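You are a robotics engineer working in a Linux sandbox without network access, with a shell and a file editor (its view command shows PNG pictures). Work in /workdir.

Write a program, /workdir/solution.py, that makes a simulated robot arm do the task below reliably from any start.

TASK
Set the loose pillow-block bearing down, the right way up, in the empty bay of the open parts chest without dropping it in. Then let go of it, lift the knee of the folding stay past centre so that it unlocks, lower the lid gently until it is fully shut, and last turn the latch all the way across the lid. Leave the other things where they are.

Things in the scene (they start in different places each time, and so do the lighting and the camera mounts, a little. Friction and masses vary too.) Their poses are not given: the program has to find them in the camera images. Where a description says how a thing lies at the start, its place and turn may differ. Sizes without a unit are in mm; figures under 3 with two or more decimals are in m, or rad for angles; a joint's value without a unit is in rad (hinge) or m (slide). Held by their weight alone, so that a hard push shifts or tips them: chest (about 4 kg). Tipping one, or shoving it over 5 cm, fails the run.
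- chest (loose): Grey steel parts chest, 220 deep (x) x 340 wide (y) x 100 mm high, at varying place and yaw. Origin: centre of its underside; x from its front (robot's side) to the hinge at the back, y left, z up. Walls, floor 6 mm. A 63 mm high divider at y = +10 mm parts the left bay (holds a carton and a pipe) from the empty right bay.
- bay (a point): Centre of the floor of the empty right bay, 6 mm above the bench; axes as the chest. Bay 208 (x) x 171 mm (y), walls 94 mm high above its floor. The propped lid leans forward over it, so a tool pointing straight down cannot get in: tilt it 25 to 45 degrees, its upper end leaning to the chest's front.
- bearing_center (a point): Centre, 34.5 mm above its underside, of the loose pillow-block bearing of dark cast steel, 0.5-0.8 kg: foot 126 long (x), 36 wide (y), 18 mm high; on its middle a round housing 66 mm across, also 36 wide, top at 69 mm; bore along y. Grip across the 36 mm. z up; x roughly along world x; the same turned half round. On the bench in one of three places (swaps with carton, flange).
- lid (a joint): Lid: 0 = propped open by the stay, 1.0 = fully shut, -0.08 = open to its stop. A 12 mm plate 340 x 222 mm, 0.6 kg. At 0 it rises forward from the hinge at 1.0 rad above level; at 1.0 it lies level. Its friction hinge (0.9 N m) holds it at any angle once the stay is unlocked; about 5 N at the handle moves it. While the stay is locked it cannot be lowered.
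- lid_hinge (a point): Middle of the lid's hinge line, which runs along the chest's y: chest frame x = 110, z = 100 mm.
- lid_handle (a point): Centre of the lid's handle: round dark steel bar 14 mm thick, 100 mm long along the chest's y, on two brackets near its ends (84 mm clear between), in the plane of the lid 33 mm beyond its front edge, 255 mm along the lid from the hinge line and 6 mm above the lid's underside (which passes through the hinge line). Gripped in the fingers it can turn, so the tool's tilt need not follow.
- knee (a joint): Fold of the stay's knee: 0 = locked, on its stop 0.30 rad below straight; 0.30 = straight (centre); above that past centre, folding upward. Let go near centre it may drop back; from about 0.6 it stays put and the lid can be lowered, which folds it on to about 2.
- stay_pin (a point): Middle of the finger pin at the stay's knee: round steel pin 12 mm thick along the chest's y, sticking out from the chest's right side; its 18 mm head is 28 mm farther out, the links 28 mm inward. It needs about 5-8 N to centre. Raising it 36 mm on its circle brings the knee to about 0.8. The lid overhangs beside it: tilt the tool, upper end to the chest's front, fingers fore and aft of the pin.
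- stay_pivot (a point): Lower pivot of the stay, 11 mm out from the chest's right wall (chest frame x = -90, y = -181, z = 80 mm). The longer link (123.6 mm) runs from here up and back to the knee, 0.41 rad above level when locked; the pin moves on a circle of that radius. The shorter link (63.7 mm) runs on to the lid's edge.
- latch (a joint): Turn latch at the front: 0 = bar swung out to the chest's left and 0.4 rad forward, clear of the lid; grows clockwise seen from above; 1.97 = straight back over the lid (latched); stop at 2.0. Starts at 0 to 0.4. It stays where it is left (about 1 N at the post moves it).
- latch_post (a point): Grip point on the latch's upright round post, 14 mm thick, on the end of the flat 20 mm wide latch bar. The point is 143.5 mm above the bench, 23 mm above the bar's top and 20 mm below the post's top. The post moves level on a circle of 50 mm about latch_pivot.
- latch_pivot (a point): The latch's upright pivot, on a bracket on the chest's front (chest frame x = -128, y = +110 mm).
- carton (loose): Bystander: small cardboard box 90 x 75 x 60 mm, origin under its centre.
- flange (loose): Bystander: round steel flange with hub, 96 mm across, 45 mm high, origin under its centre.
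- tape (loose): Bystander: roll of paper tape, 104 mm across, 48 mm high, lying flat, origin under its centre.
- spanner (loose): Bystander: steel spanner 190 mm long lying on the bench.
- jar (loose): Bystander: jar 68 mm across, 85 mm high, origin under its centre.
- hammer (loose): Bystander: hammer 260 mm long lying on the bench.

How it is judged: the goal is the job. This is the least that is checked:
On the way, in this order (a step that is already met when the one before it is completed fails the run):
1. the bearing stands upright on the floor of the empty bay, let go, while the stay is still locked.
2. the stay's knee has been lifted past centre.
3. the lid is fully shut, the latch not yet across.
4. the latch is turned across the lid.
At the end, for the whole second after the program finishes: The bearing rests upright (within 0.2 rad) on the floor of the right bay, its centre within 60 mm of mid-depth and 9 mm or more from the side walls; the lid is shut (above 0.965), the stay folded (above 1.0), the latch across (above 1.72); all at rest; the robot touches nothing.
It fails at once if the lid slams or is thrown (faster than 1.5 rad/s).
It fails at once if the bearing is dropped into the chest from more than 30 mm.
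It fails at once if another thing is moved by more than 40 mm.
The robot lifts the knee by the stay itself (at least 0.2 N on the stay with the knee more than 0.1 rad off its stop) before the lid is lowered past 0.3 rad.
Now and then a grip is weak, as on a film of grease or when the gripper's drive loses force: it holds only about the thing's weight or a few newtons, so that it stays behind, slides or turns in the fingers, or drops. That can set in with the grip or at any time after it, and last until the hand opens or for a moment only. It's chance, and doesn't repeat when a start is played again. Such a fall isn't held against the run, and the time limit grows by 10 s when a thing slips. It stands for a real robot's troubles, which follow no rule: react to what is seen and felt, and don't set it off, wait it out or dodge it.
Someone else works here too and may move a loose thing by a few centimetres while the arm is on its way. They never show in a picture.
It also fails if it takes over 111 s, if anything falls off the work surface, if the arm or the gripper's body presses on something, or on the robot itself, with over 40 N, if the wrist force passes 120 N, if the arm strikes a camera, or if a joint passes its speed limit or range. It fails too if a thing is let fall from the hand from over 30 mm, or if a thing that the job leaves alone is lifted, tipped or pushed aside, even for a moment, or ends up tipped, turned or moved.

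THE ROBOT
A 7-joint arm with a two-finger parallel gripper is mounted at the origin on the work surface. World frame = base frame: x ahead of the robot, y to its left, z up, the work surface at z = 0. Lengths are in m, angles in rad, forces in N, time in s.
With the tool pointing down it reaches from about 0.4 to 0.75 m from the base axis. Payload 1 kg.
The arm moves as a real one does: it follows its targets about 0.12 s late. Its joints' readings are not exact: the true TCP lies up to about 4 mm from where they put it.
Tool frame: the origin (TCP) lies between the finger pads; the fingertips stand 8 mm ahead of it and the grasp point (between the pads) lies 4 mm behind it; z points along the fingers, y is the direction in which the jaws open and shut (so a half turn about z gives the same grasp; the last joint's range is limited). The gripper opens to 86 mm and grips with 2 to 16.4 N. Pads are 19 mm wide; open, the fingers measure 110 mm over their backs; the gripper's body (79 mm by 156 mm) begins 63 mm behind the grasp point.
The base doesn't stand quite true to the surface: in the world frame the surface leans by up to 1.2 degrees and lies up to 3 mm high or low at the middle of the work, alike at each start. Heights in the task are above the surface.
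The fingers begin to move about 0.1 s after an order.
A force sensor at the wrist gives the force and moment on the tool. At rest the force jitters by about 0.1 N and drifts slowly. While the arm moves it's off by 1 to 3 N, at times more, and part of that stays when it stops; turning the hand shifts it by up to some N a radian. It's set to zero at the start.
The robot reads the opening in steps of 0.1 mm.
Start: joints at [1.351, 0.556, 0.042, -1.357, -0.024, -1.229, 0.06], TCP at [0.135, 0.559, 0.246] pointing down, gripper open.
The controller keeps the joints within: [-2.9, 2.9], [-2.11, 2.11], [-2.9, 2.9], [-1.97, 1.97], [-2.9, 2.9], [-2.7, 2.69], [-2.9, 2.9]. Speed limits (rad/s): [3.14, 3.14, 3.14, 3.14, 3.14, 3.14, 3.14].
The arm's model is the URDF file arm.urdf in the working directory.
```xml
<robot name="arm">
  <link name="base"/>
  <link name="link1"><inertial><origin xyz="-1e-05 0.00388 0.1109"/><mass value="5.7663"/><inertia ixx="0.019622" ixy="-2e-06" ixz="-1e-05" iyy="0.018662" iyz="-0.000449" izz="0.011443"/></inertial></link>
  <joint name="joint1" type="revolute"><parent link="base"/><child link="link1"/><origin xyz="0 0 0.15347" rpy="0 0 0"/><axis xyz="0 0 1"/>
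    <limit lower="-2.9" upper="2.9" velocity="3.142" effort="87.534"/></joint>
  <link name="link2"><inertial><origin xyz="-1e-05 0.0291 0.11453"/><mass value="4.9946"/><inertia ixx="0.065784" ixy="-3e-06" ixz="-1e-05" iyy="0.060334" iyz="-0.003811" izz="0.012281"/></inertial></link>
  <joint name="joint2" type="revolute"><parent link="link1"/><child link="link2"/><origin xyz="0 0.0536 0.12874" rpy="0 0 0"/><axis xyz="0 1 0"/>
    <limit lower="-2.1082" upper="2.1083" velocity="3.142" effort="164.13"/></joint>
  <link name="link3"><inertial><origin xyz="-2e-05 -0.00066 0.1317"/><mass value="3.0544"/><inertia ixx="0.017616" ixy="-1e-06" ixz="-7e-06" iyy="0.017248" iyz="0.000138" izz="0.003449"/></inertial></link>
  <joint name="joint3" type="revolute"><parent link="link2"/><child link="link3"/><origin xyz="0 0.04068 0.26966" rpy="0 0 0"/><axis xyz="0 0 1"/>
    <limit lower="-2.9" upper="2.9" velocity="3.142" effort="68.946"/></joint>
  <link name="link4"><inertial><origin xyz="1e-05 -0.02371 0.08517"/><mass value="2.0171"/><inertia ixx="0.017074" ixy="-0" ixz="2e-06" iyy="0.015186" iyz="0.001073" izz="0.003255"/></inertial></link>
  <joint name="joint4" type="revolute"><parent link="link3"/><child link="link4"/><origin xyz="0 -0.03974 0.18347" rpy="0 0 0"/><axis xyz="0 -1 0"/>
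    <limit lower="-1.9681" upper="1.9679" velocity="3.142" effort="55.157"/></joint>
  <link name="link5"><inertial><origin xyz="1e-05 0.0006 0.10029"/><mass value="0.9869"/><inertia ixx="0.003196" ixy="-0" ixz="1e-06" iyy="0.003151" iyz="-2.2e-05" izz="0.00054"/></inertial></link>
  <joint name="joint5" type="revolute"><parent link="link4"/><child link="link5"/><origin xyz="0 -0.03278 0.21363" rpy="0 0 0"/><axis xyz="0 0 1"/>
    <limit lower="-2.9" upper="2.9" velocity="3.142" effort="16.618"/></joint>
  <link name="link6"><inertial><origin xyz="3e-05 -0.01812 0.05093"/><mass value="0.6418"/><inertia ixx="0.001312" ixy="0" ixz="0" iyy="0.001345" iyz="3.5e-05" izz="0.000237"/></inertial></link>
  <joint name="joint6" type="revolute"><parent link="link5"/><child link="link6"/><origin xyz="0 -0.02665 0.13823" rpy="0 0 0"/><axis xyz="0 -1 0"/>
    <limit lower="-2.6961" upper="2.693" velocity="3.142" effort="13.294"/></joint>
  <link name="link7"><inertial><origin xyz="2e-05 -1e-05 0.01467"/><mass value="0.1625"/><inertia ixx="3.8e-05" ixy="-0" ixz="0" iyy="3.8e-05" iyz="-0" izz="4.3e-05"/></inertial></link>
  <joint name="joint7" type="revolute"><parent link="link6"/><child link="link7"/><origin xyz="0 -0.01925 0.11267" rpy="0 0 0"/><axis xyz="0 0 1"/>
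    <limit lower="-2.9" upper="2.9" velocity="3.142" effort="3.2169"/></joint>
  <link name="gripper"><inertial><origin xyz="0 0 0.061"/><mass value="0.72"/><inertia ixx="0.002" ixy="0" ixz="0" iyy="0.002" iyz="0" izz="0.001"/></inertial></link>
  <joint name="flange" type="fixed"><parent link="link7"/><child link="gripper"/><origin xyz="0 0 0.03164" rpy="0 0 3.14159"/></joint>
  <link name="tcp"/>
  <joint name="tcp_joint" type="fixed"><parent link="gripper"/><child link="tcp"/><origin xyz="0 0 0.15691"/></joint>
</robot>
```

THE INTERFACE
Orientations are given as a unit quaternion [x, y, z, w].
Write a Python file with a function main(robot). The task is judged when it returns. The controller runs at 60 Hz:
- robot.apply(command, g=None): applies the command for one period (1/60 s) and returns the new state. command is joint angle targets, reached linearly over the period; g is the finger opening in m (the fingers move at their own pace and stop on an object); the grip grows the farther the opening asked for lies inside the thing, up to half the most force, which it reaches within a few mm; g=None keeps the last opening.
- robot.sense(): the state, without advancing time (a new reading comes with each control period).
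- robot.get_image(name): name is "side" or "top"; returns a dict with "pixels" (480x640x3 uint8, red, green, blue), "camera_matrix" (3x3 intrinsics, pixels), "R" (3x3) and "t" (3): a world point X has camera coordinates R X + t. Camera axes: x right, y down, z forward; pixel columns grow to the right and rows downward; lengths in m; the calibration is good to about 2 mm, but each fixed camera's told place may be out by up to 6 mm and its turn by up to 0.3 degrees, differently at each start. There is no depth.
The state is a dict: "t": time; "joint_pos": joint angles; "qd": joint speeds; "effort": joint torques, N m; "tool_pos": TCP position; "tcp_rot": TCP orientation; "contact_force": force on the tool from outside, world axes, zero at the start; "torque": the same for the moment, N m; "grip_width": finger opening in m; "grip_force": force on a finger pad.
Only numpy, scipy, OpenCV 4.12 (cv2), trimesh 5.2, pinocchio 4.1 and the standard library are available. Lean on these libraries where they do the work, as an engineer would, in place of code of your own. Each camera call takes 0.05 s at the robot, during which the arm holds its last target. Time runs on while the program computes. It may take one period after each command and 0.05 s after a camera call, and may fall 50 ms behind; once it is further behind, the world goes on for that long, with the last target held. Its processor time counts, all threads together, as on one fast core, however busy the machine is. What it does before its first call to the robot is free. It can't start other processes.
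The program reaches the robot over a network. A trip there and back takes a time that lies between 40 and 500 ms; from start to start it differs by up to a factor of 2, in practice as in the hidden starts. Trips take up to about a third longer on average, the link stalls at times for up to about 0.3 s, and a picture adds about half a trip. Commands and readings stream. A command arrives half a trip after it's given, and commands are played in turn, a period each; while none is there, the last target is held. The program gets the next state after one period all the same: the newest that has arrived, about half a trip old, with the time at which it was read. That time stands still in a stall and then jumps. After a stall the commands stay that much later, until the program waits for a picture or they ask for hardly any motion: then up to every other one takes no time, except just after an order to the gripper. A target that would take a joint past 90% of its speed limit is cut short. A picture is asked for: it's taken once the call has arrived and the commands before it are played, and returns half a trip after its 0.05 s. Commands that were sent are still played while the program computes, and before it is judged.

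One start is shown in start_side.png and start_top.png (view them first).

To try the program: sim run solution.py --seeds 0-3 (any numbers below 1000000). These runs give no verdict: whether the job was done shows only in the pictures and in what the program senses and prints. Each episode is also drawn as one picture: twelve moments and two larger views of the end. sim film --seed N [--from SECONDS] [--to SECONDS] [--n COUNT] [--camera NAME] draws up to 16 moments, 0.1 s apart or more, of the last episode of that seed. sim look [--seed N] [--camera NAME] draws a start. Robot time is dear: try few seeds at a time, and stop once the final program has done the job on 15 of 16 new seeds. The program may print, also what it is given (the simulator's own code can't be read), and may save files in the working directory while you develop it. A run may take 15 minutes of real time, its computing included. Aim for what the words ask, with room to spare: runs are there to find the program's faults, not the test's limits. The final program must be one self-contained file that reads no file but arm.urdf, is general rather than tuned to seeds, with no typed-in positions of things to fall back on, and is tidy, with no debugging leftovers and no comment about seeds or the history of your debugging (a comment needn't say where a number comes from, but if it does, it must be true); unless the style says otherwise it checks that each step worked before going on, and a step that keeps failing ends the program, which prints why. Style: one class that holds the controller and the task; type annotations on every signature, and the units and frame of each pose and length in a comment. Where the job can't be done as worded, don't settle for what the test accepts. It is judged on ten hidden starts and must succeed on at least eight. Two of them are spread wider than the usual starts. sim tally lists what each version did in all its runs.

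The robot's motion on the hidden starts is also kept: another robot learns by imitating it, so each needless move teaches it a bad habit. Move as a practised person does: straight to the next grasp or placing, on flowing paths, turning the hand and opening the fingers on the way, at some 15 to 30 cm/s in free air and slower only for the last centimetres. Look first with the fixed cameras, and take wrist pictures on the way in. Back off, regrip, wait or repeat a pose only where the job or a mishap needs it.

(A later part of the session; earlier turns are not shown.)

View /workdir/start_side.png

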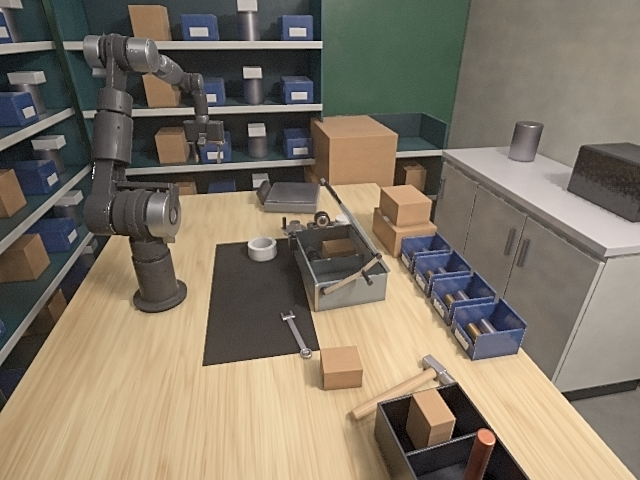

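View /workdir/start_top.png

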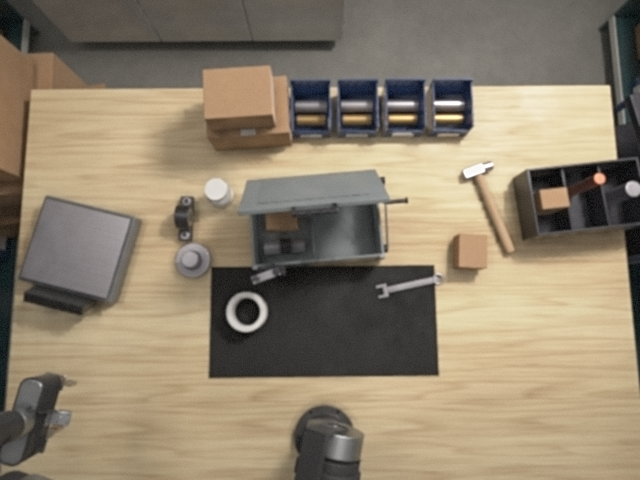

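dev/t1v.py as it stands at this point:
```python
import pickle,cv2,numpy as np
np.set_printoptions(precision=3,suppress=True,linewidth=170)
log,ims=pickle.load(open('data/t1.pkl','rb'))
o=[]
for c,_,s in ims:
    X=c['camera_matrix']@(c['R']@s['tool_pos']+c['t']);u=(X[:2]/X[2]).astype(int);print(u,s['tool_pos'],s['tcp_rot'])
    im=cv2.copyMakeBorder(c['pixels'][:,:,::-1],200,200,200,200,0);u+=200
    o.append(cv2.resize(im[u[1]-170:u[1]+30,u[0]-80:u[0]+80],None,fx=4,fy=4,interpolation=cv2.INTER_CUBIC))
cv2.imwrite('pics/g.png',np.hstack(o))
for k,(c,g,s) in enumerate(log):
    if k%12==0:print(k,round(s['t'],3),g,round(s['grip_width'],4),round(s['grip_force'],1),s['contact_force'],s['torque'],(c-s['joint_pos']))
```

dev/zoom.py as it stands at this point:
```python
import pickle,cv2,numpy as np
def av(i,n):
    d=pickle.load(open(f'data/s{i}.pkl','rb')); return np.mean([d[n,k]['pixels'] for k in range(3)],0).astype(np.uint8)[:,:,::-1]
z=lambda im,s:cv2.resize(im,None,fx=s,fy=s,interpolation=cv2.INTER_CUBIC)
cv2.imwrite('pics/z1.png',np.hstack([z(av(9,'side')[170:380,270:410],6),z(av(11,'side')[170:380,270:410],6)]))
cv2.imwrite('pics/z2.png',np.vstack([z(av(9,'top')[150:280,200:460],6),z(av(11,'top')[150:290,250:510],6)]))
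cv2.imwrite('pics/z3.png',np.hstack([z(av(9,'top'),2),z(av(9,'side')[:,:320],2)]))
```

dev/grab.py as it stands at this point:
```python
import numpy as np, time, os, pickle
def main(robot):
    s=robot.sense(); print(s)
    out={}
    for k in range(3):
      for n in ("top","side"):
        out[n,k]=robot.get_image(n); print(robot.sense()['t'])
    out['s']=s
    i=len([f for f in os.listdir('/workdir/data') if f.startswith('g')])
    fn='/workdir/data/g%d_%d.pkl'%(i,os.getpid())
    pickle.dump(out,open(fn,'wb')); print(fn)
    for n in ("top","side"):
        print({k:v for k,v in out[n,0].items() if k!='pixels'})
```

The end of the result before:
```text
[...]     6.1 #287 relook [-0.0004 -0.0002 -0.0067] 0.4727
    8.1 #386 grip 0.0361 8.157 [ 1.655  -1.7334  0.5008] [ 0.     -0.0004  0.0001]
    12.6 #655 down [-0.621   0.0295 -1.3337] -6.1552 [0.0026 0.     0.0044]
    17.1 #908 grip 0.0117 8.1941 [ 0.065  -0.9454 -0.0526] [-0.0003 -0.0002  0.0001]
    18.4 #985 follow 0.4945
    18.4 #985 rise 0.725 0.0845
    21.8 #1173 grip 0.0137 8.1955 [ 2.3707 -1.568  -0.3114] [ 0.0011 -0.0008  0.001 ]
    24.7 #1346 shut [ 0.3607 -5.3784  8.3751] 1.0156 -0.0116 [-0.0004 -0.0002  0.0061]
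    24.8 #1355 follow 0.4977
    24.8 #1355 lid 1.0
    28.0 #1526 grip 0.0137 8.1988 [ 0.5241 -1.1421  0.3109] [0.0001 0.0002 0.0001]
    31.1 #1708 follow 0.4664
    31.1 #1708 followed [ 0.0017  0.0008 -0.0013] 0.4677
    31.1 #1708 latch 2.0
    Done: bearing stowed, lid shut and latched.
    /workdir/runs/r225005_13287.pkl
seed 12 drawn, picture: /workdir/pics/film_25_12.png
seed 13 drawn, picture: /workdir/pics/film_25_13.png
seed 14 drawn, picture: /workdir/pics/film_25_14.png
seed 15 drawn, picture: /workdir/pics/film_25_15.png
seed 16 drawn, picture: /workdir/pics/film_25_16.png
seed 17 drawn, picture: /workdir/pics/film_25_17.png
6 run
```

```bash
cd /workdir; sed -i "s#i=len(.*#i=0#; s#'/workdir/data/g%d_%d.pkl'%(i,os.getpid())#'/workdir/data/g_%d.pkl'%os.getpid()#; s/range(3)/range(1)/" dev/grab.py; sim run dev/grab.py --seeds 12 | grep pkl; mv data/g_*.pkl data/s12.pkl; python - <<'E'
import pickle,cv2,numpy as np,glob
d=pickle.load(open('data/s12.pkl','rb'))
cv2.imwrite('pics/g.png',np.hstack([cv2.resize(d['top',0]['pixels'][130:400,100:540,::-1],None,fx=2.6,fy=2.6,interpolation=cv2.INTER_CUBIC)[:700],cv2.resize(d['side',0]['pixels'][180:380,210:420,::-1],None,fx=3.5,fy=3.5,interpolation=cv2.INTER_CUBIC)]))
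for i,f in zip(range(13,18),['r224953_11151','r224952_11153','r224954_11154','r224979_12365','r225005_13287']):
    ims=pickle.load(open(f'runs/{f}.pkl','rb'))[1];pickle.dump({('top',0):ims[0][1],('side',0):ims[1][1]},open(f'data/s{i}.pkl','wb'))
E
```

View /workdir/pics/g.png

```text
    /workdir/data/g_17457.pkl
```

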